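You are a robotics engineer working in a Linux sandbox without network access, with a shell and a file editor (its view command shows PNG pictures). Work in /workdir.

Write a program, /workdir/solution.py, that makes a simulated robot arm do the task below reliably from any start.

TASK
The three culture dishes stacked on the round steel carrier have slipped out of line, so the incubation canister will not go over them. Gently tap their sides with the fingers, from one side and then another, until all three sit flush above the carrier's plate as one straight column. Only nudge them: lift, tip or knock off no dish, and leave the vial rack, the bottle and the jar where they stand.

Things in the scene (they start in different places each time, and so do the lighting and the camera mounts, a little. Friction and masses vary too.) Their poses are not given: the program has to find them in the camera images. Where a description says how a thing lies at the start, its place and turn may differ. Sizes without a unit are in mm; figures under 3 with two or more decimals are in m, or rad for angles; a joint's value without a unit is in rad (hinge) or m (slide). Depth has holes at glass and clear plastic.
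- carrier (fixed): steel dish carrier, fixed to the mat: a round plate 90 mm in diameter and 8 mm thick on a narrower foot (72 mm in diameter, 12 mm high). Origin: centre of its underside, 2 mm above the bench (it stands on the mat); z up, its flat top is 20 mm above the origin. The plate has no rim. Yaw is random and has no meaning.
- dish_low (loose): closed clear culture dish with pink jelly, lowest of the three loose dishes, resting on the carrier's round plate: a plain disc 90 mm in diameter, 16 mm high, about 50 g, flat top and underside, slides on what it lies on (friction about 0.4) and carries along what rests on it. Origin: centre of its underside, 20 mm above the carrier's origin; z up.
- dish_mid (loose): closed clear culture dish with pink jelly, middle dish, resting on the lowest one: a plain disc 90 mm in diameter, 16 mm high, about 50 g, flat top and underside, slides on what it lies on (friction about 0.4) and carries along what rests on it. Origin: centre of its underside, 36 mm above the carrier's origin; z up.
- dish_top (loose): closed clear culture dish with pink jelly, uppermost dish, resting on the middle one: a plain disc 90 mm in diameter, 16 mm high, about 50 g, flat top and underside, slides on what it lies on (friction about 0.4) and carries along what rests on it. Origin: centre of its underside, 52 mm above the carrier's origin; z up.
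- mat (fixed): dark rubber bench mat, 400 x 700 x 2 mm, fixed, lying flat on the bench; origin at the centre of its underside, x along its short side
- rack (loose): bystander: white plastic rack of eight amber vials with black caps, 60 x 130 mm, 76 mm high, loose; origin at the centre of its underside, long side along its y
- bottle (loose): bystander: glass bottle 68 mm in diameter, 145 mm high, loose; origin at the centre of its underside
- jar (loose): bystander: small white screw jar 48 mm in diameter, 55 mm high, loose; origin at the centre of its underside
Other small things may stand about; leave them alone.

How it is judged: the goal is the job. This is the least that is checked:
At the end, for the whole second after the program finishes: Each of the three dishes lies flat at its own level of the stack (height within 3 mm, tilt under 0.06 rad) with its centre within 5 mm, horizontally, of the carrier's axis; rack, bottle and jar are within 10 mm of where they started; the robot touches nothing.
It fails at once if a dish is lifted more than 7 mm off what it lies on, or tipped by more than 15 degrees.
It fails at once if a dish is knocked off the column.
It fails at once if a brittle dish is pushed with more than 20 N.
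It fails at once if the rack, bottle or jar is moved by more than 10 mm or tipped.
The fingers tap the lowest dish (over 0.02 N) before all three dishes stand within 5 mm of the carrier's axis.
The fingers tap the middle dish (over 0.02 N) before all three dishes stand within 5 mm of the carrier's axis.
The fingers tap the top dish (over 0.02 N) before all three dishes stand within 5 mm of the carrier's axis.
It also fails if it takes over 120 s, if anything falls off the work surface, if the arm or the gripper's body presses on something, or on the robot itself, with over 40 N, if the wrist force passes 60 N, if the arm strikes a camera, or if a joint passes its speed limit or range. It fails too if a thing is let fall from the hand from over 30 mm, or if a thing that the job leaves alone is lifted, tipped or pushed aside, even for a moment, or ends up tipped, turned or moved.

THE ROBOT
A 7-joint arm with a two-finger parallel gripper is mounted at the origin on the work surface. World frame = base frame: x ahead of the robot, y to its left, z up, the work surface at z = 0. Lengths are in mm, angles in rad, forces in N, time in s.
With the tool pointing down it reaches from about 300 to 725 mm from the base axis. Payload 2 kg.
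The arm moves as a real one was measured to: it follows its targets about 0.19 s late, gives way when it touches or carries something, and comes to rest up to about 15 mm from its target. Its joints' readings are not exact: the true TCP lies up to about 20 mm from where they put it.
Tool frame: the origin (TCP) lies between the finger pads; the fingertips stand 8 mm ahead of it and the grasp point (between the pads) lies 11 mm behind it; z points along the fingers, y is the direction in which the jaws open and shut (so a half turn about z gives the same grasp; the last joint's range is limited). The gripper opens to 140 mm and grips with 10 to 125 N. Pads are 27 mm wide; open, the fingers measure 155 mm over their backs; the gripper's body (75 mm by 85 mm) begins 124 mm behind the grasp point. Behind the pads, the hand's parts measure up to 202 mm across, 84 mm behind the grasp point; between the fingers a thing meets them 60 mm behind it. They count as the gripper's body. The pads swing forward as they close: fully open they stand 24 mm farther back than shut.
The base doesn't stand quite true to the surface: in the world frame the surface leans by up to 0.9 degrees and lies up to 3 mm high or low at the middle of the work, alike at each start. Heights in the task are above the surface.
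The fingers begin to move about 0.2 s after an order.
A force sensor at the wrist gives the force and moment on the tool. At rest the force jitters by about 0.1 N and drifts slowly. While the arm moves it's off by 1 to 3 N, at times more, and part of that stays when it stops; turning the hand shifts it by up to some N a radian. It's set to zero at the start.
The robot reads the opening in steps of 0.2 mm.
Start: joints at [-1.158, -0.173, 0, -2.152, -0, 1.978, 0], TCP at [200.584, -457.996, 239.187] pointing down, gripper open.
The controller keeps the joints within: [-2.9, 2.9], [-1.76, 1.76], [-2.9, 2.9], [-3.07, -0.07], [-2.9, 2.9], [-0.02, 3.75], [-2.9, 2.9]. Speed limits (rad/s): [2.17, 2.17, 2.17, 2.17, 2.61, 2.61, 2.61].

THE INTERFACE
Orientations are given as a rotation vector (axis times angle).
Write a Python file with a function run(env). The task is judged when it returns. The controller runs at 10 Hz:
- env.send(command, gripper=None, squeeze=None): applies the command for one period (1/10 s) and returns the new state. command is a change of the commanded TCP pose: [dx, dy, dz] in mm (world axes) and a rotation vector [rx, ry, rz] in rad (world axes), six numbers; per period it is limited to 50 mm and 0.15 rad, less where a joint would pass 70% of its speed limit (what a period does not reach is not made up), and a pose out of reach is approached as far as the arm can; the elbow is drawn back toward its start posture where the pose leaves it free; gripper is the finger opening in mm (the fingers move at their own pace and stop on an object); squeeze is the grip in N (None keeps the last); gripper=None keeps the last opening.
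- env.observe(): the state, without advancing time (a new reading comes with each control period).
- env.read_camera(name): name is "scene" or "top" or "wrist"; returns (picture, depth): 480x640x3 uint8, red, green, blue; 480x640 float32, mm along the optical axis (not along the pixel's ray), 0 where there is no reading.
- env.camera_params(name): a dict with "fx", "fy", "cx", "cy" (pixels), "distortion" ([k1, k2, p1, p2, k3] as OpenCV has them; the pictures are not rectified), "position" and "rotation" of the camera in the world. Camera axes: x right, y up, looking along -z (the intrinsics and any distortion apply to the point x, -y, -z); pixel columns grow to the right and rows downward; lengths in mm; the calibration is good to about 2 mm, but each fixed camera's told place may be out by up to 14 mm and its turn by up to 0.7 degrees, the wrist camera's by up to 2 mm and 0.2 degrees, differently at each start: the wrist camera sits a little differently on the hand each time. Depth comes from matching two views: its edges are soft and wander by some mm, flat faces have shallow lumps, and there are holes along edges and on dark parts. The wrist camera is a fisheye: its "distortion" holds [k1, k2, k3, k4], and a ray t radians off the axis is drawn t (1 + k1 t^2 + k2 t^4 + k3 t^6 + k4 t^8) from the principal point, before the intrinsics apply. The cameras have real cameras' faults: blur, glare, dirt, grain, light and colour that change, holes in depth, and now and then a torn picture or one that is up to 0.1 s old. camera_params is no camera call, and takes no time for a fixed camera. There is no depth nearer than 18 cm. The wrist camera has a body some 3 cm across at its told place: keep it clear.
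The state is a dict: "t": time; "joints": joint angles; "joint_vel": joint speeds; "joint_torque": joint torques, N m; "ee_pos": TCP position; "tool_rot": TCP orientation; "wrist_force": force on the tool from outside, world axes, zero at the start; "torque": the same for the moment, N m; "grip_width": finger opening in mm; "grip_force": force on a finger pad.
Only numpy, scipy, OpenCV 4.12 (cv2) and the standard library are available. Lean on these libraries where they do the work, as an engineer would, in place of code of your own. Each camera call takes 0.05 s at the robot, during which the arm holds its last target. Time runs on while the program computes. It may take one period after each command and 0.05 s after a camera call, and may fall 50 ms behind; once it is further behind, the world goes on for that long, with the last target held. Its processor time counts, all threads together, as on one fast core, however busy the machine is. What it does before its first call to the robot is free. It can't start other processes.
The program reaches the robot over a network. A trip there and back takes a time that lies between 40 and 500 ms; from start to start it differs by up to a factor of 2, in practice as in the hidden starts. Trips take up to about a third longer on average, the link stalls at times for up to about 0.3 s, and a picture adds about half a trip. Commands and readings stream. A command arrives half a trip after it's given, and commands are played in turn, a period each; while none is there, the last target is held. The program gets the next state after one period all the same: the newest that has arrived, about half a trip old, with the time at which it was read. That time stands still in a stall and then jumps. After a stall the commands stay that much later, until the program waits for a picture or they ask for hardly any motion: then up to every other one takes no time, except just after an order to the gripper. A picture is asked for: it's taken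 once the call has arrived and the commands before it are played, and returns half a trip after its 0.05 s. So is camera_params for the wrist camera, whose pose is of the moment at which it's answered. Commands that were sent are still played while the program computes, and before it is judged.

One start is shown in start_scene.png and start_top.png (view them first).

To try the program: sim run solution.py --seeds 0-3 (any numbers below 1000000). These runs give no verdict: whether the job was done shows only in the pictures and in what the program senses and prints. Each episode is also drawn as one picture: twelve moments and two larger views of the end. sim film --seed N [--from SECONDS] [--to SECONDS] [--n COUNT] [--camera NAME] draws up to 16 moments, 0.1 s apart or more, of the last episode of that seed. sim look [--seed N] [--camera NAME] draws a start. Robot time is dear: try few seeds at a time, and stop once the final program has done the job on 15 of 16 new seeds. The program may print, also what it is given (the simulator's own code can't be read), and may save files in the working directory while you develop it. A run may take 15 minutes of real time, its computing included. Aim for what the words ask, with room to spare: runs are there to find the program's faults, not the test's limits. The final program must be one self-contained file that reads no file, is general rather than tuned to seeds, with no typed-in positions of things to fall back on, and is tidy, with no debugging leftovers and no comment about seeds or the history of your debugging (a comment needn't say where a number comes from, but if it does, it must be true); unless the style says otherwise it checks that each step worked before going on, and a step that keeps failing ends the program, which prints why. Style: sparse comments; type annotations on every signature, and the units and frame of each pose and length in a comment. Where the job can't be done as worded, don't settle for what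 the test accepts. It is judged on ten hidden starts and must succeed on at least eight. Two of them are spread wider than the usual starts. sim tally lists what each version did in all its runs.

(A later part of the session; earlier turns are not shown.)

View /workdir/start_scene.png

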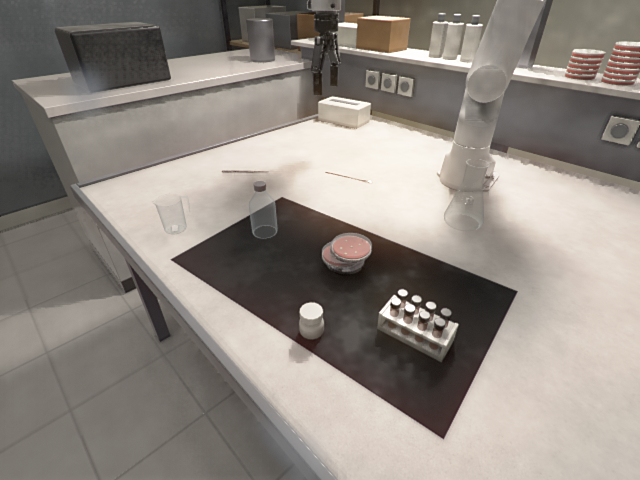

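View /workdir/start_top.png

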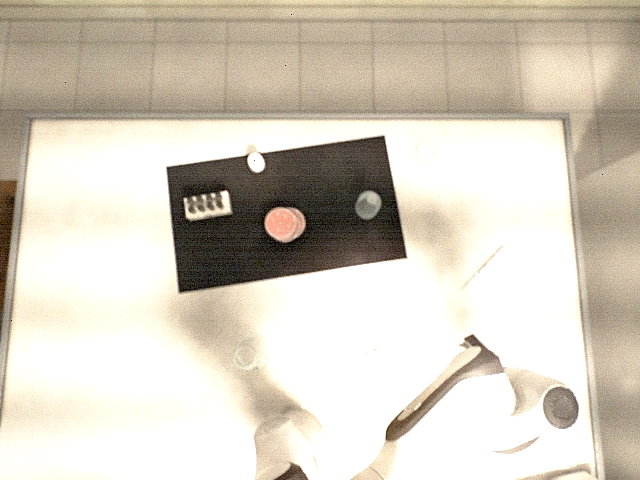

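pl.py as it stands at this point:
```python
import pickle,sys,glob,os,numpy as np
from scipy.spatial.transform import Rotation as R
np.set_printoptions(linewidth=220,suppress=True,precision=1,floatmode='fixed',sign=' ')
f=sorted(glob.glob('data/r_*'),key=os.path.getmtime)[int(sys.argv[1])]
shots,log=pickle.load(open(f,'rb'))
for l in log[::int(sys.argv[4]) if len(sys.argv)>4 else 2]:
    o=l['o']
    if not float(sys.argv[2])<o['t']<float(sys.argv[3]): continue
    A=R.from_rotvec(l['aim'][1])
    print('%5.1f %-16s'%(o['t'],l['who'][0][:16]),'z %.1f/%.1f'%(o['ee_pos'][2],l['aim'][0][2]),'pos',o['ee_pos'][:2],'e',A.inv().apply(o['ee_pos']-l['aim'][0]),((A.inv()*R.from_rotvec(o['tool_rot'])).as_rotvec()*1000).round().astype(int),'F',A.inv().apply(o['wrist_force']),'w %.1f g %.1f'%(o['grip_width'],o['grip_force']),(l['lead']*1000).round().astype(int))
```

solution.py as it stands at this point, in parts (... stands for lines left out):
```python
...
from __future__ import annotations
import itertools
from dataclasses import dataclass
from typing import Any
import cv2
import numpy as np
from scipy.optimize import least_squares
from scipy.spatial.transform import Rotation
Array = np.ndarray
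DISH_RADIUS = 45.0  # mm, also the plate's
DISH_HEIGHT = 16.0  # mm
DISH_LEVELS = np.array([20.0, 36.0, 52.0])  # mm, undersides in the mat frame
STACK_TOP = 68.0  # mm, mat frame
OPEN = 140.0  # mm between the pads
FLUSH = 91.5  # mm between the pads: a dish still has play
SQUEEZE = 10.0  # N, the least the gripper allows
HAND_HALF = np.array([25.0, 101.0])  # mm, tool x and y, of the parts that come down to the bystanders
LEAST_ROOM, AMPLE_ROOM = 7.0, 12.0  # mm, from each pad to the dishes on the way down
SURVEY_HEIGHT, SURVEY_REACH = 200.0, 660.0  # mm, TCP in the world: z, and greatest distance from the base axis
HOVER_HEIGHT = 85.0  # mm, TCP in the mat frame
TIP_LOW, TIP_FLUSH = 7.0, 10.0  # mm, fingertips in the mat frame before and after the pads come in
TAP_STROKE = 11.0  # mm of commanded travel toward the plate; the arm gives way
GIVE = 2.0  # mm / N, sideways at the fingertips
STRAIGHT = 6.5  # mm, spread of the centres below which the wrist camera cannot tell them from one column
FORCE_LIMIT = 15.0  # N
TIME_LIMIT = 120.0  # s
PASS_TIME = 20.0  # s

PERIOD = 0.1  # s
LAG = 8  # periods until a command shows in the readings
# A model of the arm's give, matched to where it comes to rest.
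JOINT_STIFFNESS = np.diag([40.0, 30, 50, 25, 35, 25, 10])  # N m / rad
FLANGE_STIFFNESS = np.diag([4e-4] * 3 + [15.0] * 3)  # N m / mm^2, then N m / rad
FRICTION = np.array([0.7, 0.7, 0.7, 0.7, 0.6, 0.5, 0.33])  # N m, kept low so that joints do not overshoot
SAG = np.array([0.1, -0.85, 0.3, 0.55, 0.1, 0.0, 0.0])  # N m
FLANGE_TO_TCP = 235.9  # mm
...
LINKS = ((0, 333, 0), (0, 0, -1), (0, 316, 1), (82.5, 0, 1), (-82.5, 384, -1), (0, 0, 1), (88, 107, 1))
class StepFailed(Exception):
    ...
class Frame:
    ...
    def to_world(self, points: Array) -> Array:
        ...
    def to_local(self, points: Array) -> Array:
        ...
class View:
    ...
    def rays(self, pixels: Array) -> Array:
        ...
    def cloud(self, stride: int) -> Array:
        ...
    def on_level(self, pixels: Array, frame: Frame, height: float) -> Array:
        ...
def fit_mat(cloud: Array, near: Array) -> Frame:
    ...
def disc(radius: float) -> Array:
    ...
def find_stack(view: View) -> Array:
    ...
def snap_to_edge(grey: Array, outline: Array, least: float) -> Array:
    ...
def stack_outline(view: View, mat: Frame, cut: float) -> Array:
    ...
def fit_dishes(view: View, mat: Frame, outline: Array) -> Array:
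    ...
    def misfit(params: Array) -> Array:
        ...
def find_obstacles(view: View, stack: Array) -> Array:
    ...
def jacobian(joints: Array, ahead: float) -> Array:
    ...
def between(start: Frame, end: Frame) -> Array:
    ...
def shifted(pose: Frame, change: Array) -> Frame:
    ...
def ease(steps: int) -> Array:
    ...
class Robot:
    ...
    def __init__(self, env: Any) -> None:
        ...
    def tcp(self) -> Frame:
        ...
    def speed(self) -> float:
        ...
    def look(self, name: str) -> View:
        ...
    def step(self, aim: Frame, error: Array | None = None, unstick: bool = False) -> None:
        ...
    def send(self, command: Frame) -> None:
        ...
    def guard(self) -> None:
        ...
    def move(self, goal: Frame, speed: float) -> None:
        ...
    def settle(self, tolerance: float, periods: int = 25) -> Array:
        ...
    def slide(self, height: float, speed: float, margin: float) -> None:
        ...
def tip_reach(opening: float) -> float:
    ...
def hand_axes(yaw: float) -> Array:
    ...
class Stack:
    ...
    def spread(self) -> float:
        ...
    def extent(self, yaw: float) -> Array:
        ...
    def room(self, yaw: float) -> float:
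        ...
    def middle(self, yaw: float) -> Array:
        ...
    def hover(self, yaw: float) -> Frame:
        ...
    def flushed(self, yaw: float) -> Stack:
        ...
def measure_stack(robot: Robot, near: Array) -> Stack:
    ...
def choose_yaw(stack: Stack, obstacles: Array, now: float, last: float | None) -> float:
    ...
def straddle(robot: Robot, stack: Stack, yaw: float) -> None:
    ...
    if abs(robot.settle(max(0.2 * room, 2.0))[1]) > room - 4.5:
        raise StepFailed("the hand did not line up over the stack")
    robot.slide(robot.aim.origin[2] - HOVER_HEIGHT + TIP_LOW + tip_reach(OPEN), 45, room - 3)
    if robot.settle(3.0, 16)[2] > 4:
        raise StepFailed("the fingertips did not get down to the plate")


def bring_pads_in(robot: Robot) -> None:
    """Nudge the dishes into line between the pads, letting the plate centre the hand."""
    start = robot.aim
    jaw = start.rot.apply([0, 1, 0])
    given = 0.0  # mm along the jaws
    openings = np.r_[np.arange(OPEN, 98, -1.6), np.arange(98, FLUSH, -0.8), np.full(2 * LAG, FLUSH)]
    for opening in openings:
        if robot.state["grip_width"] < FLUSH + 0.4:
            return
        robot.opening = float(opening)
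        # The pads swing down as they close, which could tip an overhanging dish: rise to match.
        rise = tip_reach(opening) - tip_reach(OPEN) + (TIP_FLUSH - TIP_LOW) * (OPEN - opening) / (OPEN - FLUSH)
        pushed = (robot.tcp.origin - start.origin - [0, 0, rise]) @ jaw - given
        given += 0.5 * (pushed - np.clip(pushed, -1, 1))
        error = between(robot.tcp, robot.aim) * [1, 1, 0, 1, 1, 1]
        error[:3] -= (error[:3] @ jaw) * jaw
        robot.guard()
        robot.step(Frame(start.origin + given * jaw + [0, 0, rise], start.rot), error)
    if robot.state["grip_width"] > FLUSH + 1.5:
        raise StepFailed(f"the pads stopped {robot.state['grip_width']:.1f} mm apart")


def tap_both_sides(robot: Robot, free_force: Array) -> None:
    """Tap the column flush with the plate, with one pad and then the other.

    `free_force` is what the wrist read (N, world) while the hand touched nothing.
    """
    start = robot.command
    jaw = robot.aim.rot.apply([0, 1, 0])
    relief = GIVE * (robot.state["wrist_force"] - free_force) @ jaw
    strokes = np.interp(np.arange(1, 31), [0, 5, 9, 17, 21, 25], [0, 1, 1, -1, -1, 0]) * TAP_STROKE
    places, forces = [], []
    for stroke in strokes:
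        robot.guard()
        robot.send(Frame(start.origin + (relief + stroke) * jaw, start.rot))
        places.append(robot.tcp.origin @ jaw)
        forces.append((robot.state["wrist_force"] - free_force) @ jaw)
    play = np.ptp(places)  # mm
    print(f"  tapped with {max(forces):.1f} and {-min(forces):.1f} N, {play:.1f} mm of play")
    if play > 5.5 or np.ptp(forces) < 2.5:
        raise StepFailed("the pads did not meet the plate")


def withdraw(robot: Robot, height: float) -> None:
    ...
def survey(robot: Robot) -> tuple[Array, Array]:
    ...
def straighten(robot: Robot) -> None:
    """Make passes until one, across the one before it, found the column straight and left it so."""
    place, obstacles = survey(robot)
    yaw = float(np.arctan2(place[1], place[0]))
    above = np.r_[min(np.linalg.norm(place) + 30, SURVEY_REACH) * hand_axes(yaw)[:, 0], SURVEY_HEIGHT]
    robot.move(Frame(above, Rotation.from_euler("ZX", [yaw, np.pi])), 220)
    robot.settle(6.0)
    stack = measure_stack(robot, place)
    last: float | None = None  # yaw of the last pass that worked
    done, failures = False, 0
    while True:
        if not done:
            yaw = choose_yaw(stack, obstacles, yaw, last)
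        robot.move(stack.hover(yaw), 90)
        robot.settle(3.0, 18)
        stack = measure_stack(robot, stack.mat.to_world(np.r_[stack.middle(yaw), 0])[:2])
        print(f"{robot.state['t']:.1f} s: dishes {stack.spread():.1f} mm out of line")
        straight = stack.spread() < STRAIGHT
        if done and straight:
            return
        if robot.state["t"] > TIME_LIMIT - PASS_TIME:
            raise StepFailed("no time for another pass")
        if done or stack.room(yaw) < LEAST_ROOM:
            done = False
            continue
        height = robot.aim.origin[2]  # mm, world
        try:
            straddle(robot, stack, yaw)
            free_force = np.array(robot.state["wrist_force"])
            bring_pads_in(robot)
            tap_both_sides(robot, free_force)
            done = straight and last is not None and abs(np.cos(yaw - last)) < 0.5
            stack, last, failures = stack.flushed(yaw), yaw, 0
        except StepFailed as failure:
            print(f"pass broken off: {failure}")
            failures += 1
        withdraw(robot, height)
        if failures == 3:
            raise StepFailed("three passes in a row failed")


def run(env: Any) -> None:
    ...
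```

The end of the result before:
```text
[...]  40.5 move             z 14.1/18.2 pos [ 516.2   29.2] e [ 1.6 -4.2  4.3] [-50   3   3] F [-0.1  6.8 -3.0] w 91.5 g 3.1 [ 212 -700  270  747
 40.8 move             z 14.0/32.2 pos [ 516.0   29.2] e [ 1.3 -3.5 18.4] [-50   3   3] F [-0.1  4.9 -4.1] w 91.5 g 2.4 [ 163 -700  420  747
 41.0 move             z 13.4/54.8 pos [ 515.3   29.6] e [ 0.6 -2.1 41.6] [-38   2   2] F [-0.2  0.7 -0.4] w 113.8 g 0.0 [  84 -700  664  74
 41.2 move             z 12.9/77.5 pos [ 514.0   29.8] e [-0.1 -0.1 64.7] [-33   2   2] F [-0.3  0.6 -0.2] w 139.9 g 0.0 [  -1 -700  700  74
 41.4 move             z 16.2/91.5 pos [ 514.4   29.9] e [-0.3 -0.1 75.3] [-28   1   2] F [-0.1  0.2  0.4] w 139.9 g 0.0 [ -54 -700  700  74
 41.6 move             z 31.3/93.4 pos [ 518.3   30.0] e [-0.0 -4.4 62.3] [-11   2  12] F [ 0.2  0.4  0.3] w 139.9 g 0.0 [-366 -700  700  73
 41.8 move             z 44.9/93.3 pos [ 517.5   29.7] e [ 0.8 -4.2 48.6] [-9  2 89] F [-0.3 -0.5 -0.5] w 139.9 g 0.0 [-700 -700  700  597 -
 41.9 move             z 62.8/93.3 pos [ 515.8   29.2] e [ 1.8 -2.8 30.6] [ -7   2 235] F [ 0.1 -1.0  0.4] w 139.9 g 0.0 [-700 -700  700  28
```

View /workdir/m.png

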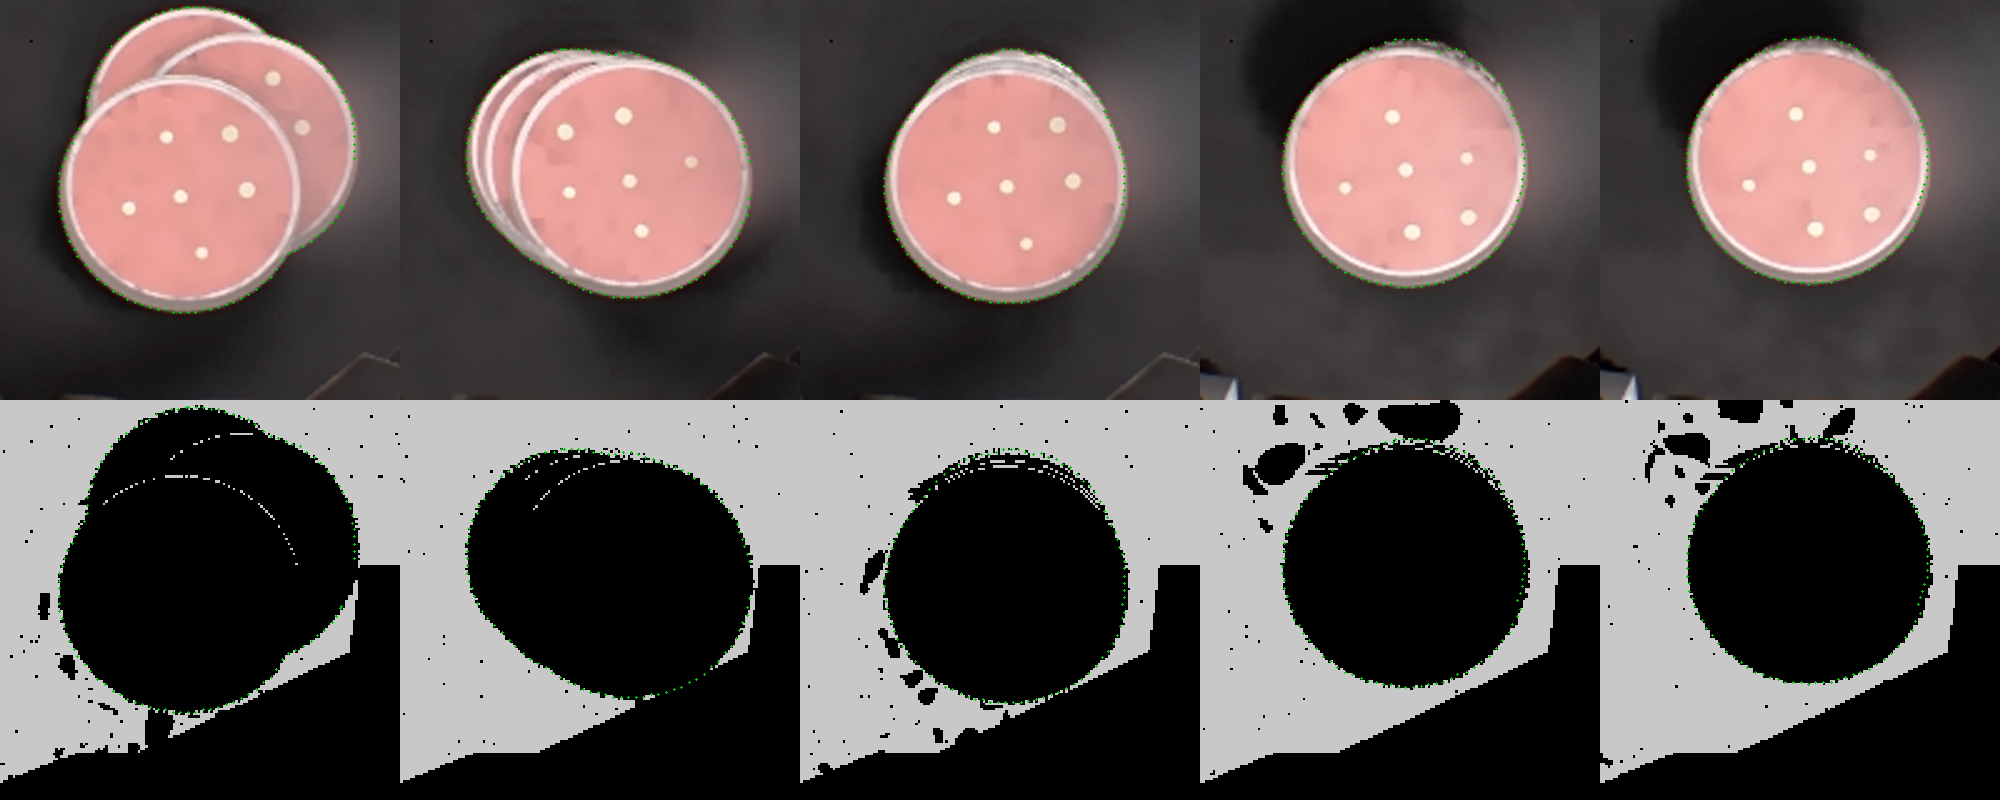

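```bash
cd /workdir; python3 - <<'E'
s=open('solution.py').read()
def rep(a,b):
    global s
    assert a in s,a
    s=s.replace(a,b)
a=s.index("def bring_pads_in"); b=s.index("def tap_both_sides")
s=s[:a]+'''def bring_pads_in(robot: Robot, free_force: Array) -> None:
    """Nudge the dishes into line between the pads, letting the plate centre the hand.

    `free_force` is what the wrist read (N, world) while the hand touched nothing.
    """
    start = robot.aim
    jaw = start.rot.apply([0, 1, 0])
    given = 0.0  # mm along the jaws
    calm = 0  # periods since the plate last pushed
    for _ in range(100):
        if robot.state["grip_width"] < FLUSH + 0.4 and calm >= LAG:
            return
        push = (robot.state["wrist_force"] - free_force) @ jaw
        given += 0.14 * (push - np.clip(push, -1.2, 1.2))
        calm = calm + 1 if abs(push) < 2.2 else 0
        if calm:
            robot.opening = max(robot.opening - (1.6 if robot.opening > 106 else 0.8), FLUSH)
        # The pads swing down as they close, which could tip an overhanging dish: rise to match.
        closed = (OPEN - robot.opening) / (OPEN - FLUSH)
        rise = tip_reach(robot.opening) - tip_reach(OPEN) + closed * (TIP_FLUSH - TIP_LOW)
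        error = between(robot.tcp, robot.aim) * [1, 1, 0, 1, 1, 1]
        error[:3] -= (error[:3] @ jaw) * jaw
        robot.guard()
        robot.step(Frame(start.origin + given * jaw + [0, 0, rise], start.rot), error)
    raise StepFailed(f"the pads did not come to rest at the column ({robot.state['grip_width']:.1f} mm apart)")


'''+s[b:]
rep("bring_pads_in(robot)\n","bring_pads_in(robot, free_force)\n")
rep('''    """Tap the column flush with the plate, with one pad and then the other.

    `free_force` is what the wrist read (N, world) while the hand touched nothing.
    """''','''    """Tap the column flush with the plate, with one pad and then the other; `free_force` as above."""''')
rep("GIVE = 2.0","GIVE = 1.6"); rep("PASS_TIME = 20.0","PASS_TIME = 22.0")
open('solution.py','w').write(s)
E
cat solution.py wrap.txt > dev.py; sim run dev.py --seeds 100;  python3 pl.py -1 35 44 2 | cut -c1-125; python3 pl.py -1 18 25 3 | cut -c1-125
```

```text
seed 100: ran (65.19 s, 0.46 s of it while the program computed)
  peaks (forces smoothed over 0.04 s; joint_speed as a share of its limit): {'wrist_N': 8.14, 'joint_speed': 0.47}
  printed:
    10.6 s: dishes 27.6 mm out of line
      tapped with 4.3 and 3.0 N, 2.2 mm of play
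    28.2 s: dishes 18.3 mm out of line
      tapped with 2.3 and 2.6 N, 2.0 mm of play
    46.8 s: dishes 2.0 mm out of line
      tapped with 4.0 and 2.8 N, 2.1 mm of play
    62.7 s: dishes 2.1 mm out of line
    The dishes stand in one column over the plate.
seed 100 drawn, picture: /workdir/pics/film_18_100.png
1 run
 35.3 bring_pads_in    z 10.4/13.6 pos [ 507.3   26.0] e [ 0.1  0.0  3.3] [ 2  1  1] F [-1.7 -2.5 -1.5] w 108.9 g 3.0 [ 138 -
 35.5 bring_pads_in    z 12.4/13.7 pos [ 509.1   27.6] e [-0.1 -2.0  1.3] [ 6  3 -1] F [ 0.2 -1.6  1.0] w 104.9 g 0.8 [ 229 -
 35.7 bring_pads_in    z 12.8/13.9 pos [ 509.6   27.9] e [-0.1 -2.2  1.1] [ 7  3 -2] F [ 0.8 -4.0  2.9] w 103.3 g 2.5 [ 318 -
 35.9 bring_pads_in    z 13.3/13.9 pos [ 510.2   28.3] e [-0.1 -2.1  0.7] [ 7  4 -2] F [ 1.1 -5.1  5.3] w 101.7 g 3.0 [ 508  
 36.1 bring_pads_in    z 13.6/13.9 pos [ 510.9   28.7] e [-0.1 -1.7  0.3] [ 8  4 -3] F [ 1.0 -5.4  5.6] w 100.1 g 3.2 [ 700  
 36.2 bring_pads_in    z 13.6/14.0 pos [ 510.9   28.7] e [-0.1 -0.5  0.3] [ 8  4 -3] F [ 1.1 -5.4  5.2] w 100.1 g 3.3 [ 700  
 36.5 bring_pads_in    z 14.0/14.0 pos [ 511.4   28.9] e [-0.0  0.1 -0.0] [ 9  4 -4] F [ 0.2 -3.6  3.3] w 99.3 g 1.9 [ 700  7
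 36.6 bring_pads_in    z 14.0/14.0 pos [ 511.4   28.9] e [ 0.0  0.7 -0.0] [ 8  4 -4] F [ 0.1 -3.2  2.9] w 99.3 g 1.7 [ 700  7
 36.9 bring_pads_in    z 14.2/14.0 pos [ 511.5   28.9] e [ 0.0  1.2 -0.2] [ 3  1 -3] F [ 0.2 -1.1  0.9] w 99.3 g 0.9 [ 700  8
 37.1 bring_pads_in    z 14.3/14.5 pos [ 511.5   28.9] e [ 0.0  1.2  0.2] [ 0  0 -2] F [ 0.3 -1.0  0.7] w 99.3 g 0.7 [ 696  4
 37.2 bring_pads_in    z 14.4/15.0 pos [ 511.4   29.0] e [-0.0  1.2  0.5] [-1 -1 -1] F [ 0.3 -0.5  0.6] w 99.3 g 0.5 [ 692   
 37.5 bring_pads_in    z 14.7/15.4 pos [ 511.3   29.2] e [-0.3  1.2  0.7] [-5 -3 -1] F [ 0.1  0.1 -0.2] w 99.3 g 0.2 [ 686 -3
 37.7 bring_pads_in    z 15.1/15.9 pos [ 511.1   29.7] e [-0.8  1.1  0.8] [-7 -4 -1] F [-0.0  0.1 -0.1] w 99.3 g 0.1 [ 668 -7
 37.8 bring_pads_in    z 15.1/16.3 pos [ 511.1   29.8] e [-0.9  1.1  1.1] [-7 -4 -1] F [-0.2 -0.1 -0.0] w 99.3 g 0.1 [ 636 -7
 38.1 bring_pads_in    z 15.9/16.3 pos [ 511.9   30.5] e [-1.1 -0.0  0.3] [-7 -4 -2] F [-0.5 -0.2 -0.1] w 96.9 g 0.2 [ 602 -7
 38.3 bring_pads_in    z 16.5/16.3 pos [ 512.5   31.0] e [-1.2 -0.8 -0.2] [-7 -3 -2] F [-0.1 -0.3 -0.2] w 95.3 g 0.3 [ 561 -7
 38.4 bring_pads_in    z 16.7/16.3 pos [ 512.8   31.3] e [-1.2 -1.2 -0.4] [-7 -3 -2] F [-0.3 -0.2 -0.2] w 94.5 g 0.3 [ 517 -7
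 38.7 bring_pads_in    z 17.2/16.3 pos [ 513.5   31.6] e [-1.2 -2.0 -0.9] [-5 -3 -3] F [-0.5 -0.7 -0.2] w 92.9 g 0.4 [ 472 -8
 38.9 tap_both_sides   z 17.6/16.3 pos [ 514.0   31.9] e [-1.1 -2.6 -1.3] [-5 -2 -3] F [-0.4 -1.1  0.5] w 91.5 g 1.1 [ 450 -8
 39.0 tap_both_sides   z 17.6/16.3 pos [ 514.0   31.9] e [-1.1 -2.6 -1.3] [-5 -2 -3] F [-0.4 -1.3  0.4] w 91.5 g 1.1 [ 450 -8
 39.3 tap_both_sides   z 17.6/16.3 pos [ 514.0   31.9] e [-1.1 -2.6 -1.3] [-5 -2 -3] F [-0.4 -1.2  0.5] w 91.5 g 1.1 [ 450 -8
 39.5 tap_both_sides   z 17.6/16.3 pos [ 514.0   31.9] e [-1.1 -2.6 -1.3] [-5 -2 -3] F [-0.6 -1.2  0.4] w 91.5 g 1.1 [ 450 -8
 39.6 tap_both_sides   z 17.6/16.3 pos [ 514.0   31.9] e [-1.1 -2.6 -1.3] [-5 -2 -3] F [-0.6 -1.2  0.4] w 91.5 g 1.1 [ 450 -8
 39.9 tap_both_sides   z 17.6/16.3 pos [ 514.0   31.9] e [-1.1 -2.6 -1.3] [-5 -2 -3] F [-0.6 -1.2  0.4] w 91.5 g 1.0 [ 450 -8
 40.1 tap_both_sides   z 17.5/16.3 pos [ 513.9   31.9] e [-1.1 -2.5 -1.3] [-5 -2 -3] F [-1.1 -1.6  0.1] w 91.5 g 1.1 [ 450 -8
 40.3 tap_both_sides   z 17.6/16.3 pos [ 513.9   31.8] e [-1.1 -2.5 -1.3] [-5 -2 -3] F [-0.9 -2.4  1.0] w 91.5 g 1.2 [ 450 -8
 40.5 tap_both_sides   z 17.6/16.3 pos [ 513.9   31.8] e [-1.1 -2.5 -1.3] [-5 -2 -3] F [-0.8 -2.4  1.0] w 91.5 g 1.2 [ 450 -8
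 40.7 tap_both_sides   z 17.6/16.3 pos [ 513.9   31.9] e [-1.1 -2.5 -1.3] [-5 -2 -3] F [-0.4 -1.9  1.3] w 91.5 g 1.1 [ 450 -8
 40.9 tap_both_sides   z 17.8/16.3 pos [ 514.2   32.1] e [-1.1 -2.9 -1.5] [-4 -2 -1] F [-0.4 -0.1  0.6] w 91.5 g 0.3 [ 450 -8
 41.1 tap_both_sides   z 19.0/16.3 pos [ 515.5   32.9] e [-1.1 -4.4 -2.7] [-4 -2  0] F [ 0.3  1.1  1.0] w 91.5 g 0.6 [ 450 -8
 41.3 tap_both_sides   z 19.3/16.3 pos [ 515.5   33.0] e [-1.2 -4.5 -3.0] [-7 -3  0] F [ 0.4  2.0  0.8] w 91.5 g 1.1 [ 450 -8
 41.5 tap_both_sides   z 19.2/16.3 pos [ 515.5   33.0] e [-1.2 -4.4 -2.8] [-10  -5   1] F [ 0.5  2.3  1.1] w 91.5 g 1.2 [ 450
 41.7 tap_both_sides   z 19.2/16.3 pos [ 515.5   33.0] e [-1.2 -4.4 -2.8] [-10  -5   1] F [ 0.5  2.1  1.0] w 91.5 g 1.1 [ 450
 41.9 withdraw         z 19.1/16.3 pos [ 515.4   32.9] e [-1.1 -4.4 -2.8] [-10  -5   1] F [-0.1  1.6  0.9] w 91.5 g 0.8 [ 450
 42.1 withdraw         z 19.1/16.3 pos [ 515.4   32.8] e [-1.1 -4.3 -2.8] [-10  -5   1] F [-0.5  0.8  0.3] w 91.5 g 0.5 [ 450
 42.3 move             z 19.1/18.2 pos [ 515.4   32.8] e [-1.2 -4.2 -0.9] [-10  -5   1] F [-0.6  0.7  0.2] w 91.5 g 0.5 [ 441
 42.4 move             z 19.1/32.2 pos [ 515.4   32.8] e [-1.6 -3.9 13.1] [-10  -5   1] F [-0.7  0.7  0.3] w 91.5 g 0.5 [ 373
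 42.7 move             z 19.0/54.8 pos [ 515.3   32.6] e [-2.1 -3.2 35.8] [-10  -5   2] F [-0.1 -0.1 -0.1] w 105.5 g 0.0 [ 26
 42.8 move             z 19.0/77.5 pos [ 515.3   32.0] e [-2.2 -2.5 58.5] [-11  -5   3] F [-0.1 -0.4 -0.4] w 139.5 g 0.0 [ 15
 43.0 move             z 19.1/91.5 pos [ 515.3   31.9] e [-2.6 -2.2 72.4] [-11  -5   3] F [-0.3 -0.1 -0.1] w 139.9 g 0.0 [  9
 43.3 move             z 26.2/93.4 pos [ 516.1   31.8] e [-1.9 -3.0 67.2] [-7 -2 13] F [-0.3 -0.1  0.3] w 139.9 g 0.0 [-245 -
 43.4 move             z 39.0/93.3 pos [ 515.3   31.4] e [-1.4 -2.8 54.3] [-8 -2 89] F [ 0.0  0.5  1.2] w 139.9 g 0.0 [-700 -
 43.7 move             z 72.4/93.3 pos [ 515.5   30.6] e [ 1.0 -3.5 20.9] [ -5   1 234] F [ 0.0 -0.2 -0.2] w 139.9 g 0.0 [-70
 43.9 move             z 92.1/93.2 pos [ 514.9   30.3] e [ 2.4 -3.5  1.2] [ -3   3 435] F [ 0.4  0.2 -0.7] w 139.9 g 0.0 [-70
 18.0 bring_pads_in    z 10.4/14.4 pos [ 507.0   30.3] e [ 0.4 -2.5  3.9] [ 1  1 -4] F [ 1.4 -1.0 -0.5] w 108.5 g 0.0 [ 860 -
 18.3 bring_pads_in    z 11.8/15.1 pos [ 506.9   30.3] e [ 0.3 -2.6  3.3] [ 1  0 -4] F [ 1.1 -1.0 -0.2] w 104.5 g 0.1 [ 850 -
 18.6 bring_pads_in    z 12.5/15.8 pos [ 506.8   30.4] e [ 0.3 -2.7  3.2] [ 1  0 -5] F [ 1.1 -0.9 -0.1] w 102.3 g 0.2 [ 836 -
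 18.9 bring_pads_in    z 13.3/16.5 pos [ 506.8   30.3] e [ 0.3 -2.6  3.1] [ 1  0 -5] F [ 1.0 -1.3 -0.4] w 99.7 g 0.1 [ 821 -7
 19.2 bring_pads_in    z 13.9/16.8 pos [ 506.8   30.3] e [ 0.3 -2.6  2.9] [ 1  0 -5] F [ 1.4 -1.1  0.2] w 97.7 g 0.2 [ 807 -7
 19.5 bring_pads_in    z 14.6/16.8 pos [ 506.9   30.1] e [ 0.3 -2.3  2.2] [ 1  0 -4] F [ 1.6 -0.7  0.5] w 95.3 g 0.4 [ 794 -7
 19.8 bring_pads_in    z 15.5/16.8 pos [ 507.3   28.7] e [-0.1 -1.0  1.3] [ 0  0 -2] F [ 1.4 -0.8 -0.0] w 92.9 g 0.1 [ 782 -7
 20.0 tap_both_sides   z 15.8/16.8 pos [ 507.5   28.3] e [-0.1 -0.5  1.0] [ 0  0 -1] F [ 1.1 -0.3 -0.5] w 91.5 g 0.2 [ 777 -7
 20.4 tap_both_sides   z 15.9/16.8 pos [ 507.5   28.3] e [-0.1 -0.5  1.0] [ 0  0 -1] F [ 1.1 -0.3  0.1] w 91.5 g 0.3 [ 777 -7
 20.6 tap_both_sides   z 15.9/16.8 pos [ 507.5   28.3] e [-0.1 -0.5  1.0] [ 0  0 -1] F [ 1.3 -0.4 -0.1] w 91.5 g 0.2 [ 777 -7
 21.0 tap_both_sides   z 16.5/16.8 pos [ 508.1   26.7] e [-0.4  1.3  0.3] [-1 -1  2] F [ 1.8 -2.5  1.0] w 91.5 g 0.6 [ 777 -7
 21.2 tap_both_sides   z 16.7/16.8 pos [ 508.1   26.5] e [-0.6  1.4  0.1] [ 0 -2  2] F [ 2.6 -3.7  2.5] w 91.5 g 1.4 [ 777 -7
 21.6 tap_both_sides   z 16.8/16.8 pos [ 508.1   26.5] e [-0.6  1.4  0.1] [ 0 -2  2] F [ 2.7 -3.7  2.7] w 91.5 g 1.3 [ 777 -7
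 21.9 tap_both_sides   z 16.8/16.8 pos [ 508.0   26.7] e [-0.5  1.2  0.1] [ 0 -3  2] F [ 1.1 -1.2  0.2] w 91.5 g 0.2 [ 777 -7
 22.2 tap_both_sides   z 16.8/16.8 pos [ 507.9   28.7] e [ 0.4 -0.6  0.0] [ 0 -2 -2] F [ 0.2  1.3  0.8] w 91.5 g 1.2 [ 777 -7
 22.5 tap_both_sides   z 16.8/16.8 pos [ 507.9   28.9] e [ 0.5 -0.8  0.0] [ 0 -2  0] F [ 0.2  3.4  1.3] w 91.5 g 2.1 [ 777 -7
 22.8 tap_both_sides   z 16.8/16.8 pos [ 507.9   28.9] e [ 0.5 -0.8  0.0] [ 0 -2  0] F [ 0.2  3.3  1.2] w 91.5 g 2.1 [ 777 -7
 23.1 withdraw         z 16.8/16.8 pos [ 507.9   28.6] e [ 0.4 -0.5  0.0] [ 0 -3  1] F [ 2.1  0.5  1.3] w 91.5 g 0.7 [ 777 -7
 23.4 withdraw         z 16.8/16.8 pos [ 507.9   28.5] e [ 0.4 -0.5  0.0] [ 0 -3  1] F [ 1.8 -0.3  0.2] w 91.5 g 0.3 [ 777 -7
 23.7 move             z 16.8/32.3 pos [ 507.9   28.5] e [-0.0 -0.9 15.5] [ 0 -3  1] F [ 1.7 -0.3  0.2] w 91.5 g 0.3 [ 683 -7
 23.9 move             z 16.8/66.0 pos [ 507.9   28.7] e [-0.8 -1.9 49.1] [ 0 -2  1] F [ 1.3 -1.1 -0.2] w 118.0 g 0.0 [ 479 -
 24.2 move             z 17.0/90.1 pos [ 508.0   28.9] e [-1.2 -2.7 73.0] [ 0 -2  0] F [ 1.3 -0.9 -0.1] w 139.9 g 0.0 [ 334 -
 24.6 move             z 38.2/91.9 pos [ 510.2   28.4] e [ 0.9 -0.7 53.7] [ -1  -4 -36] F [ 1.2 -1.7  1.2] w 139.9 g 0.0 [ 70
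 24.9 move             z 69.4/92.1 pos [ 511.5   28.0] e [  2.9   0.6  22.9] [  -3   -2 -226] F [ 2.1 -1.3  0.3] w 139.9 g 0.
```

```bash
cd /workdir; sim run solution.py --seeds 200-207 | grep -v drawn
```

```text
seed 200: ran (61.29 s, 0.48 s of it while the program computed)
  peaks (forces smoothed over 0.04 s; joint_speed as a share of its limit): {'wrist_N': 5.31, 'joint_speed': 0.46}
  printed:
    9.7 s: dishes 28.1 mm out of line
      tapped with 3.9 and 3.7 N, 2.3 mm of play
    27.5 s: dishes 10.4 mm out of line
      tapped with 4.2 and 1.1 N, 2.1 mm of play
    44.5 s: dishes 1.9 mm out of line
      tapped with 3.4 and 3.8 N, 2.2 mm of play
    59.7 s: dishes 3.8 mm out of line
    The dishes stand in one column over the plate.
seed 201: ran (60.76 s, 0.48 s of it while the program computed)
  peaks (forces smoothed over 0.04 s; joint_speed as a share of its limit): {'wrist_N': 6.3, 'joint_speed': 0.45}
  printed:
    9.2 s: dishes 35.6 mm out of line
      tapped with 4.1 and 3.2 N, 2.4 mm of play
    26.5 s: dishes 25.6 mm out of line
      tapped with 4.4 and 1.1 N, 2.0 mm of play
    43.7 s: dishes 3.7 mm out of line
      tapped with 3.0 and 4.8 N, 2.4 mm of play
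    59.2 s: dishes 1.0 mm out of line
    The dishes stand in one column over the plate.
seed 202: ran (58.6 s, 0.42 s of it while the program computed)
  peaks (forces smoothed over 0.04 s; joint_speed as a share of its limit): {'wrist_N': 4.74, 'joint_speed': 0.46}
  printed:
    8.0 s: dishes 25.6 mm out of line
      tapped with 4.0 and 2.2 N, 2.1 mm of play
    25.1 s: dishes 11.5 mm out of line
      tapped with 1.9 and 3.7 N, 1.9 mm of play
    42.4 s: dishes 2.5 mm out of line
      tapped with 4.1 and 1.7 N, 2.2 mm of play
    57.1 s: dishes 3.3 mm out of line
    The dishes stand in one column over the plate.
seed 203: ran (63.08 s, 0.45 s of it while the program computed)
  peaks (forces smoothed over 0.04 s; joint_speed as a share of its limit): {'wrist_N': 4.85, 'joint_speed': 0.46}
  printed:
    11.7 s: dishes 25.4 mm out of line
      tapped with 4.5 and 1.8 N, 2.1 mm of play
    29.0 s: dishes 10.0 mm out of line
      tapped with 3.3 and 4.6 N, 2.2 mm of play
    46.1 s: dishes 1.6 mm out of line
      tapped with 3.7 and 2.0 N, 2.1 mm of play
    61.4 s: dishes 0.9 mm out of line
    The dishes stand in one column over the plate.
seed 204: ran (58.49 s, 0.44 s of it while the program computed)
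  peaks (forces smoothed over 0.04 s; joint_speed as a share of its limit): {'wrist_N': 4.65, 'joint_speed': 0.46}
  printed:
    8.7 s: dishes 34.1 mm out of line
      tapped with 3.9 and 2.0 N, 2.1 mm of play
    25.8 s: dishes 18.8 mm out of line
      tapped with 1.5 and 3.1 N, 1.9 mm of play
    42.2 s: dishes 1.4 mm out of line
      tapped with 4.2 and 2.2 N, 2.2 mm of play
    57.0 s: dishes 1.1 mm out of line
    The dishes stand in one column over the plate.
seed 205: ran (62.93 s, 0.43 s of it while the program computed)
  peaks (forces smoothed over 0.04 s; joint_speed as a share of its limit): {'wrist_N': 4.14, 'joint_speed': 0.45}
  printed:
    9.8 s: dishes 25.3 mm out of line
      tapped with 2.4 and 2.8 N, 1.9 mm of play
    27.0 s: dishes 10.0 mm out of line
      tapped with 3.6 and 3.7 N, 2.3 mm of play
    45.9 s: dishes 1.9 mm out of line
      tapped with 1.2 and 3.2 N, 2.0 mm of play
    61.3 s: dishes 0.8 mm out of line
    The dishes stand in one column over the plate.
seed 206: ran (60.11 s, 0.46 s of it while the program computed)
  peaks (forces smoothed over 0.04 s; joint_speed as a share of its limit): {'wrist_N': 5.11, 'joint_speed': 0.47}
  printed:
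    9.3 s: dishes 27.3 mm out of line
      tapped with 2.5 and 2.7 N, 2.1 mm of play
    26.6 s: dishes 12.9 mm out of line
      tapped with 3.0 and 4.7 N, 2.3 mm of play
    43.7 s: dishes 1.2 mm out of line
      tapped with 4.2 and 1.3 N, 2.1 mm of play
    58.5 s: dishes 1.3 mm out of line
    The dishes stand in one column over the plate.
seed 207: ran (61.28 s, 0.45 s of it while the program computed)
  peaks (forces smoothed over 0.04 s; joint_speed as a share of its limit): {'wrist_N': 5.21, 'joint_speed': 0.45}
  printed:
    9.1 s: dishes 27.9 mm out of line
      tapped with 4.8 and 3.1 N, 2.3 mm of play
    27.6 s: dishes 16.6 mm out of line
      tapped with 3.9 and 2.0 N, 2.1 mm of play
    44.3 s: dishes 1.5 mm out of line
      tapped with 2.8 and 4.5 N, 2.3 mm of play
    59.7 s: dishes 1.7 mm out of line
    The dishes stand in one column over the plate.
8 run
```

```bash
cd /workdir; sim run solution.py --seeds 208-215 | grep -v drawn; python3 - <<'E'
import cv2,glob,numpy as np
T=[];W=[]
for s in range(200,216):
    im=cv2.imread(glob.glob(f'pics/film_*_{s}.png')[0])
    T.append(np.hstack([im[40:200,50:290],im[490:650,950:1190],cv2.resize(im[820:1000,210:390],(160,160),interpolation=cv2.INTER_CUBIC)]))
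    cv2.putText(T[-1],str(s),(3,15),0,.5,(0,0,255))
T+=[T[0]*0]*2
cv2.imwrite('m.png',np.vstack([np.hstack(T[i:i+3]) for i in range(0,18,3)]))
E
sim tally
```

View /workdir/m.png

```text
seed 208: ran (59.23 s, 0.47 s of it while the program computed)
  peaks (forces smoothed over 0.04 s; joint_speed as a share of its limit): {'wrist_N': 5.13, 'joint_speed': 0.47}
  printed:
    8.5 s: dishes 28.1 mm out of line
      tapped with 3.6 and 2.4 N, 2.1 mm of play
    25.0 s: dishes 19.2 mm out of line
      tapped with 4.1 and 4.7 N, 2.3 mm of play
    42.3 s: dishes 3.7 mm out of line
      tapped with 2.3 and 3.1 N, 2.1 mm of play
    57.7 s: dishes 2.1 mm out of line
    The dishes stand in one column over the plate.
seed 209: ran (61.73 s, 0.47 s of it while the program computed)
  peaks (forces smoothed over 0.04 s; joint_speed as a share of its limit): {'wrist_N': 4.45, 'joint_speed': 0.46}
  printed:
    10.3 s: dishes 26.5 mm out of line
      tapped with 4.2 and 3.9 N, 2.3 mm of play
    27.8 s: dishes 12.5 mm out of line
      tapped with 2.1 and 2.4 N, 2.0 mm of play
    44.9 s: dishes 0.7 mm out of line
      tapped with 4.6 and 3.3 N, 2.3 mm of play
    60.1 s: dishes 0.9 mm out of line
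    The dishes stand in one column over the plate.
seed 210: ran (63.73 s, 0.48 s of it while the program computed)
  peaks (forces smoothed over 0.04 s; joint_speed as a share of its limit): {'wrist_N': 5.04, 'joint_speed': 0.45}
  printed:
    10.0 s: dishes 25.9 mm out of line
      tapped with 3.8 and 1.9 N, 2.1 mm of play
    27.8 s: dishes 10.0 mm out of line
      tapped with 3.9 and 4.0 N, 2.4 mm of play
    46.1 s: dishes 3.0 mm out of line
      tapped with 3.8 and 1.6 N, 2.1 mm of play
    62.0 s: dishes 1.0 mm out of line
    The dishes stand in one column over the plate.
seed 211: ran (65.48 s, 0.47 s of it while the program computed)
  peaks (forces smoothed over 0.04 s; joint_speed as a share of its limit): {'wrist_N': 5.23, 'joint_speed': 0.46}
  printed:
    11.4 s: dishes 23.8 mm out of line
      tapped with 4.4 and 3.2 N, 2.1 mm of play
    30.2 s: dishes 16.3 mm out of line
      tapped with 2.3 and 3.3 N, 2.1 mm of play
    48.4 s: dishes 1.1 mm out of line
      tapped with 2.4 and 5.1 N, 2.2 mm of play
    63.8 s: dishes 1.8 mm out of line
    The dishes stand in one column over the plate.
seed 212: ran (62.47 s, 0.43 s of it while the program computed)
  peaks (forces smoothed over 0.04 s; joint_speed as a share of its limit): {'wrist_N': 4.61, 'joint_speed': 0.46}
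  printed:
    9.0 s: dishes 23.3 mm out of line
      tapped with 3.1 and 4.9 N, 2.3 mm of play
    26.2 s: dishes 14.2 mm out of line
      tapped with 2.2 and 2.9 N, 2.1 mm of play
    45.4 s: dishes 0.8 mm out of line
      tapped with 3.2 and 4.3 N, 2.3 mm of play
    60.9 s: dishes 1.1 mm out of line
    The dishes stand in one column over the plate.
seed 213: ran (62.98 s, 0.43 s of it while the program computed)
  peaks (forces smoothed over 0.04 s; joint_speed as a share of its limit): {'wrist_N': 4.57, 'joint_speed': 0.46}
  printed:
    11.0 s: dishes 27.1 mm out of line
      tapped with 2.8 and 2.9 N, 2.2 mm of play
    28.5 s: dishes 18.5 mm out of line
      tapped with 3.1 and 3.0 N, 2.1 mm of play
    45.6 s: dishes 2.2 mm out of line
      tapped with 4.5 and 1.7 N, 2.1 mm of play
    61.3 s: dishes 4.4 mm out of line
    The dishes stand in one column over the plate.
seed 214: ran (61.9 s, 0.47 s of it while the program computed)
  peaks (forces smoothed over 0.04 s; joint_speed as a share of its limit): {'wrist_N': 4.42, 'joint_speed': 0.46}
  printed:
    9.4 s: dishes 22.7 mm out of line
      tapped with 2.0 and 2.7 N, 1.9 mm of play
    26.9 s: dishes 11.4 mm out of line
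      tapped with 3.7 and 3.8 N, 2.3 mm of play
    45.0 s: dishes 4.2 mm out of line
      tapped with 2.1 and 2.7 N, 1.9 mm of play
    60.3 s: dishes 3.9 mm out of line
    The dishes stand in one column over the plate.
seed 215: ran (63.3 s, 0.44 s of it while the program computed)
  peaks (forces smoothed over 0.04 s; joint_speed as a share of its limit): {'wrist_N': 4.33, 'joint_speed': 0.46}
  printed:
    10.4 s: dishes 32.6 mm out of line
      tapped with 5.2 and 3.8 N, 2.4 mm of play
    29.2 s: dishes 17.9 mm out of line
      tapped with 3.8 and 1.5 N, 2.1 mm of play
    46.4 s: dishes 2.8 mm out of line
      tapped with 2.2 and 4.3 N, 2.2 mm of play
    61.7 s: dishes 1.2 mm out of line
    The dishes stand in one column over the plate.
8 run
version 1, p1.py: 1 runs, on seeds 0; peak wrist force 0 N, highest fall 0 mm, largest shift of a thing to be left alone 0 mm
version 2, p2.py: 3 runs, on seeds 0-2; peak wrist force 2 N, highest fall 0 mm, largest shift of a thing to be left alone 0 mm
version 3, dev.py: 1 runs, on seeds 0; peak wrist force 18 N, highest fall 0 mm, largest shift of a thing to be left alone 0 mm
version 4, dev.py: 1 runs, on seeds 0; peak wrist force 7 N, highest fall 0 mm, largest shift of a thing to be left alone 0 mm
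version 5, dev.py: 4 runs, on seeds 1-4; peak wrist force 10 N, highest fall 0 mm, largest shift of a thing to be left alone 0 mm
version 6, solution.py: 6 runs, on seeds 100-105; peak wrist force 11 N, highest fall 0 mm, largest shift of a thing to be left alone 0 mm
version 7, dev.py: 1 runs, on seeds 100; peak wrist force 11 N, highest fall 0 mm, largest shift of a thing to be left alone 0 mm
version 8, dev.py: 1 runs, on seeds 100; peak wrist force 8 N, highest fall 0 mm, largest shift of a thing to be left alone 0 mm
version 9, solution.py as it stands: 16 runs, on seeds 200-215; peak wrist force 6 N, highest fall 0 mm, largest shift of a thing to be left alone 0 mm
```

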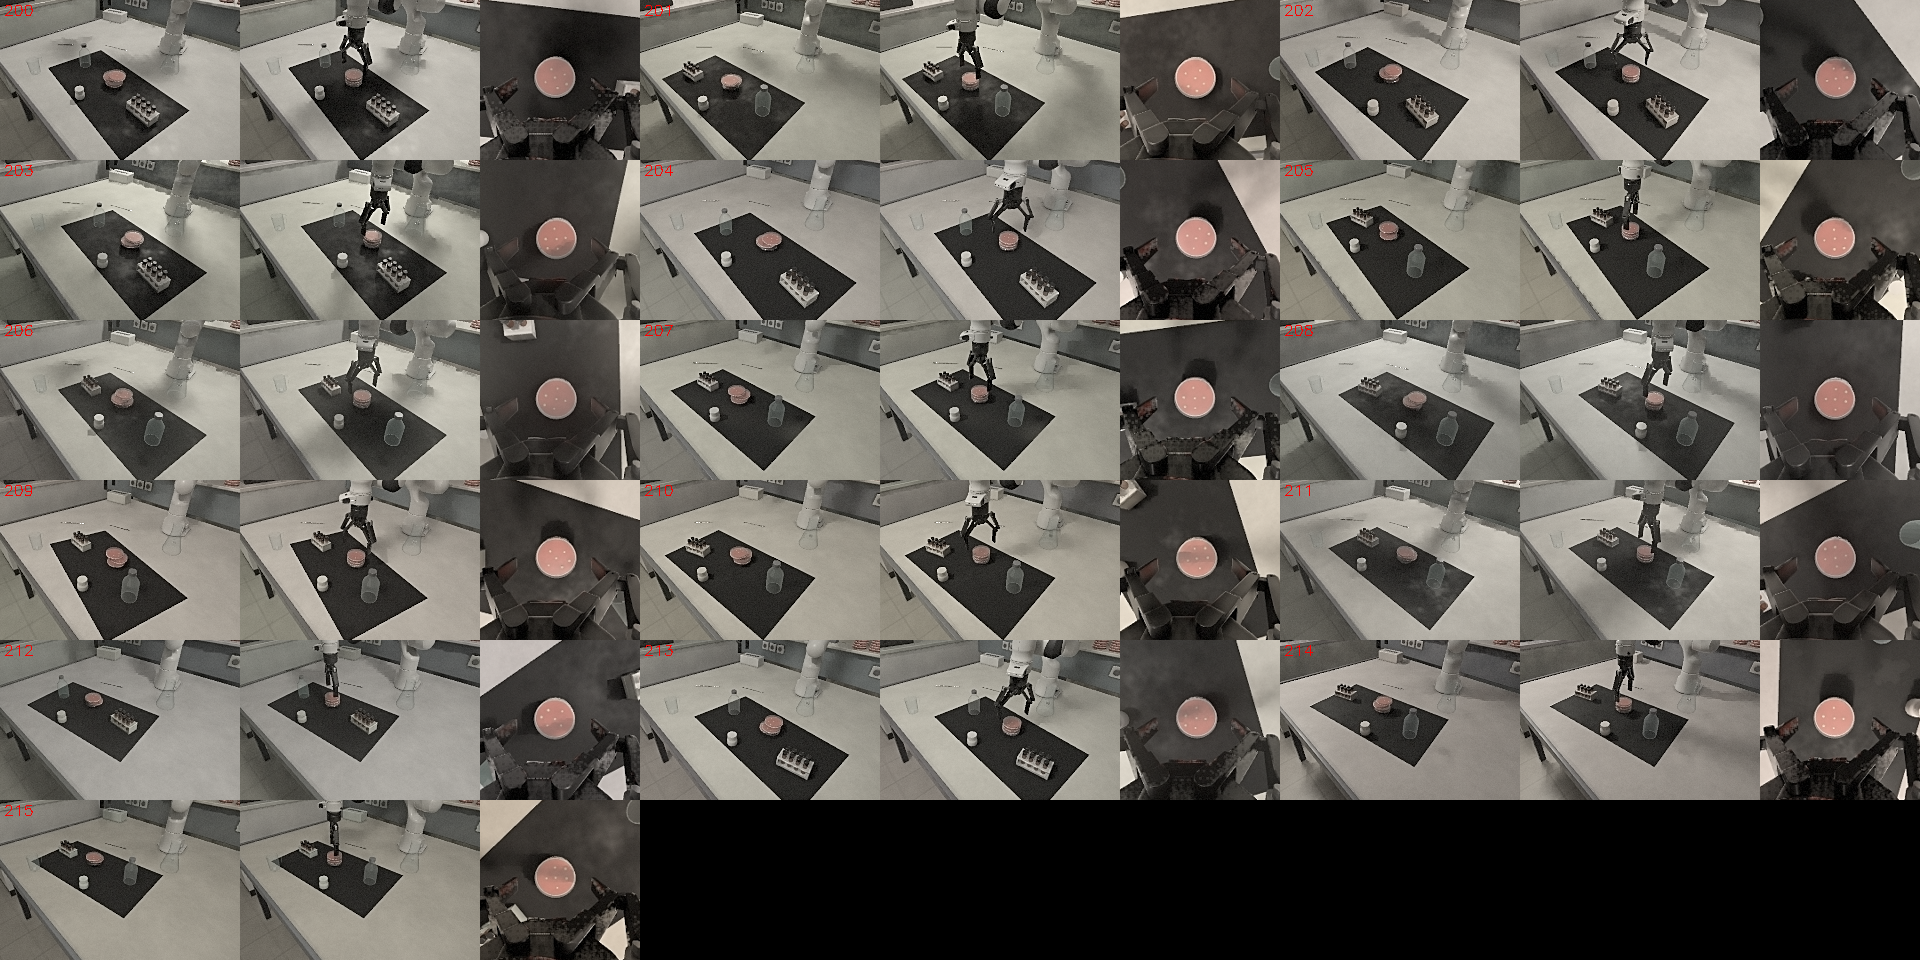

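```bash
cd /workdir; mkdir -p dev; mv arm.py crops.py dev.py geo.py kin.py p1.py p2.py perc.py pl.py t1.py v*.py wrap.txt w?.png m.png m2.png data dev/; rm -rf __pycache__; ls; sed -n 1,60p solution.py; grep -n -i "seed\|dbg\|open(\|pickle" solution.py
```

```text
dev
pics
solution.py
start_scene.png
start_top.png
"""Tap three stacked culture dishes into one column above their carrier plate.

The open hand straddles the stack, fingertips level with the fixed plate. The pads come in until
they stand just over a dish's width apart, nudging whatever sticks out without ever gripping it,
and then tap the column against the plate's edge from one side and from the other. This is
repeated from other directions until the column is straight.

Lengths are in mm, angles in rad, forces in N. "World" is the robot's base frame as the joints
report it. The "mat frame" has its origin on the mat's top near the stack and z normal to the mat.
"""
from __future__ import annotations

import itertools
from dataclasses import dataclass
from typing import Any

import cv2
import numpy as np
from scipy.optimize import least_squares
from scipy.spatial.transform import Rotation

Array = np.ndarray

DISH_RADIUS = 45.0  # mm, also the plate's
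DISH_HEIGHT = 16.0  # mm
DISH_LEVELS = np.array([20.0, 36.0, 52.0])  # mm, undersides in the mat frame
STACK_TOP = 68.0  # mm, mat frame

OPEN = 140.0  # mm between the pads
FLUSH = 91.5  # mm between the pads: a dish still has play
SQUEEZE = 10.0  # N, the least the gripper allows
HAND_HALF = np.array([25.0, 101.0])  # mm, tool x and y, of the parts that come down to the bystanders
LEAST_ROOM, AMPLE_ROOM = 7.0, 12.0  # mm, from each pad to the dishes on the way down
SURVEY_HEIGHT, SURVEY_REACH = 200.0, 660.0  # mm, TCP in the world: z, and greatest distance from the base axis
HOVER_HEIGHT = 85.0  # mm, TCP in the mat frame
TIP_LOW, TIP_FLUSH = 7.0, 10.0  # mm, fingertips in the mat frame before and after the pads come in
TAP_STROKE = 11.0  # mm of commanded travel toward the plate; the arm gives way
GIVE = 1.6  # mm / N, sideways at the fingertips
STRAIGHT = 6.5  # mm, spread of the centres below which the wrist camera cannot tell them from one column
FORCE_LIMIT = 15.0  # N
TIME_LIMIT = 120.0  # s
PASS_TIME = 22.0  # s

PERIOD = 0.1  # s
LAG = 8  # periods until a command shows in the readings
# A model of the arm's give, matched to where it comes to rest.
JOINT_STIFFNESS = np.diag([40.0, 30, 50, 25, 35, 25, 10])  # N m / rad
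FLANGE_STIFFNESS = np.diag([4e-4] * 3 + [15.0] * 3)  # N m / mm^2, then N m / rad
FRICTION = np.array([0.7, 0.7, 0.7, 0.7, 0.6, 0.5, 0.33])  # N m, kept low so that joints do not overshoot
SAG = np.array([0.1, -0.85, 0.3, 0.55, 0.1, 0.0, 0.0])  # N m
FLANGE_TO_TCP = 235.9  # mm
# Per joint: link length (mm), link offset (mm), twist (quarter turns); the last offset ends at the flange.
LINKS = ((0, 333, 0), (0, 0, -1), (0, 316, 1), (82.5, 0, 1), (-82.5, 384, -1), (0, 0, 1), (88, 107, 1))


class StepFailed(Exception):
    """A step did not work and the job cannot go on."""


@dataclass
```

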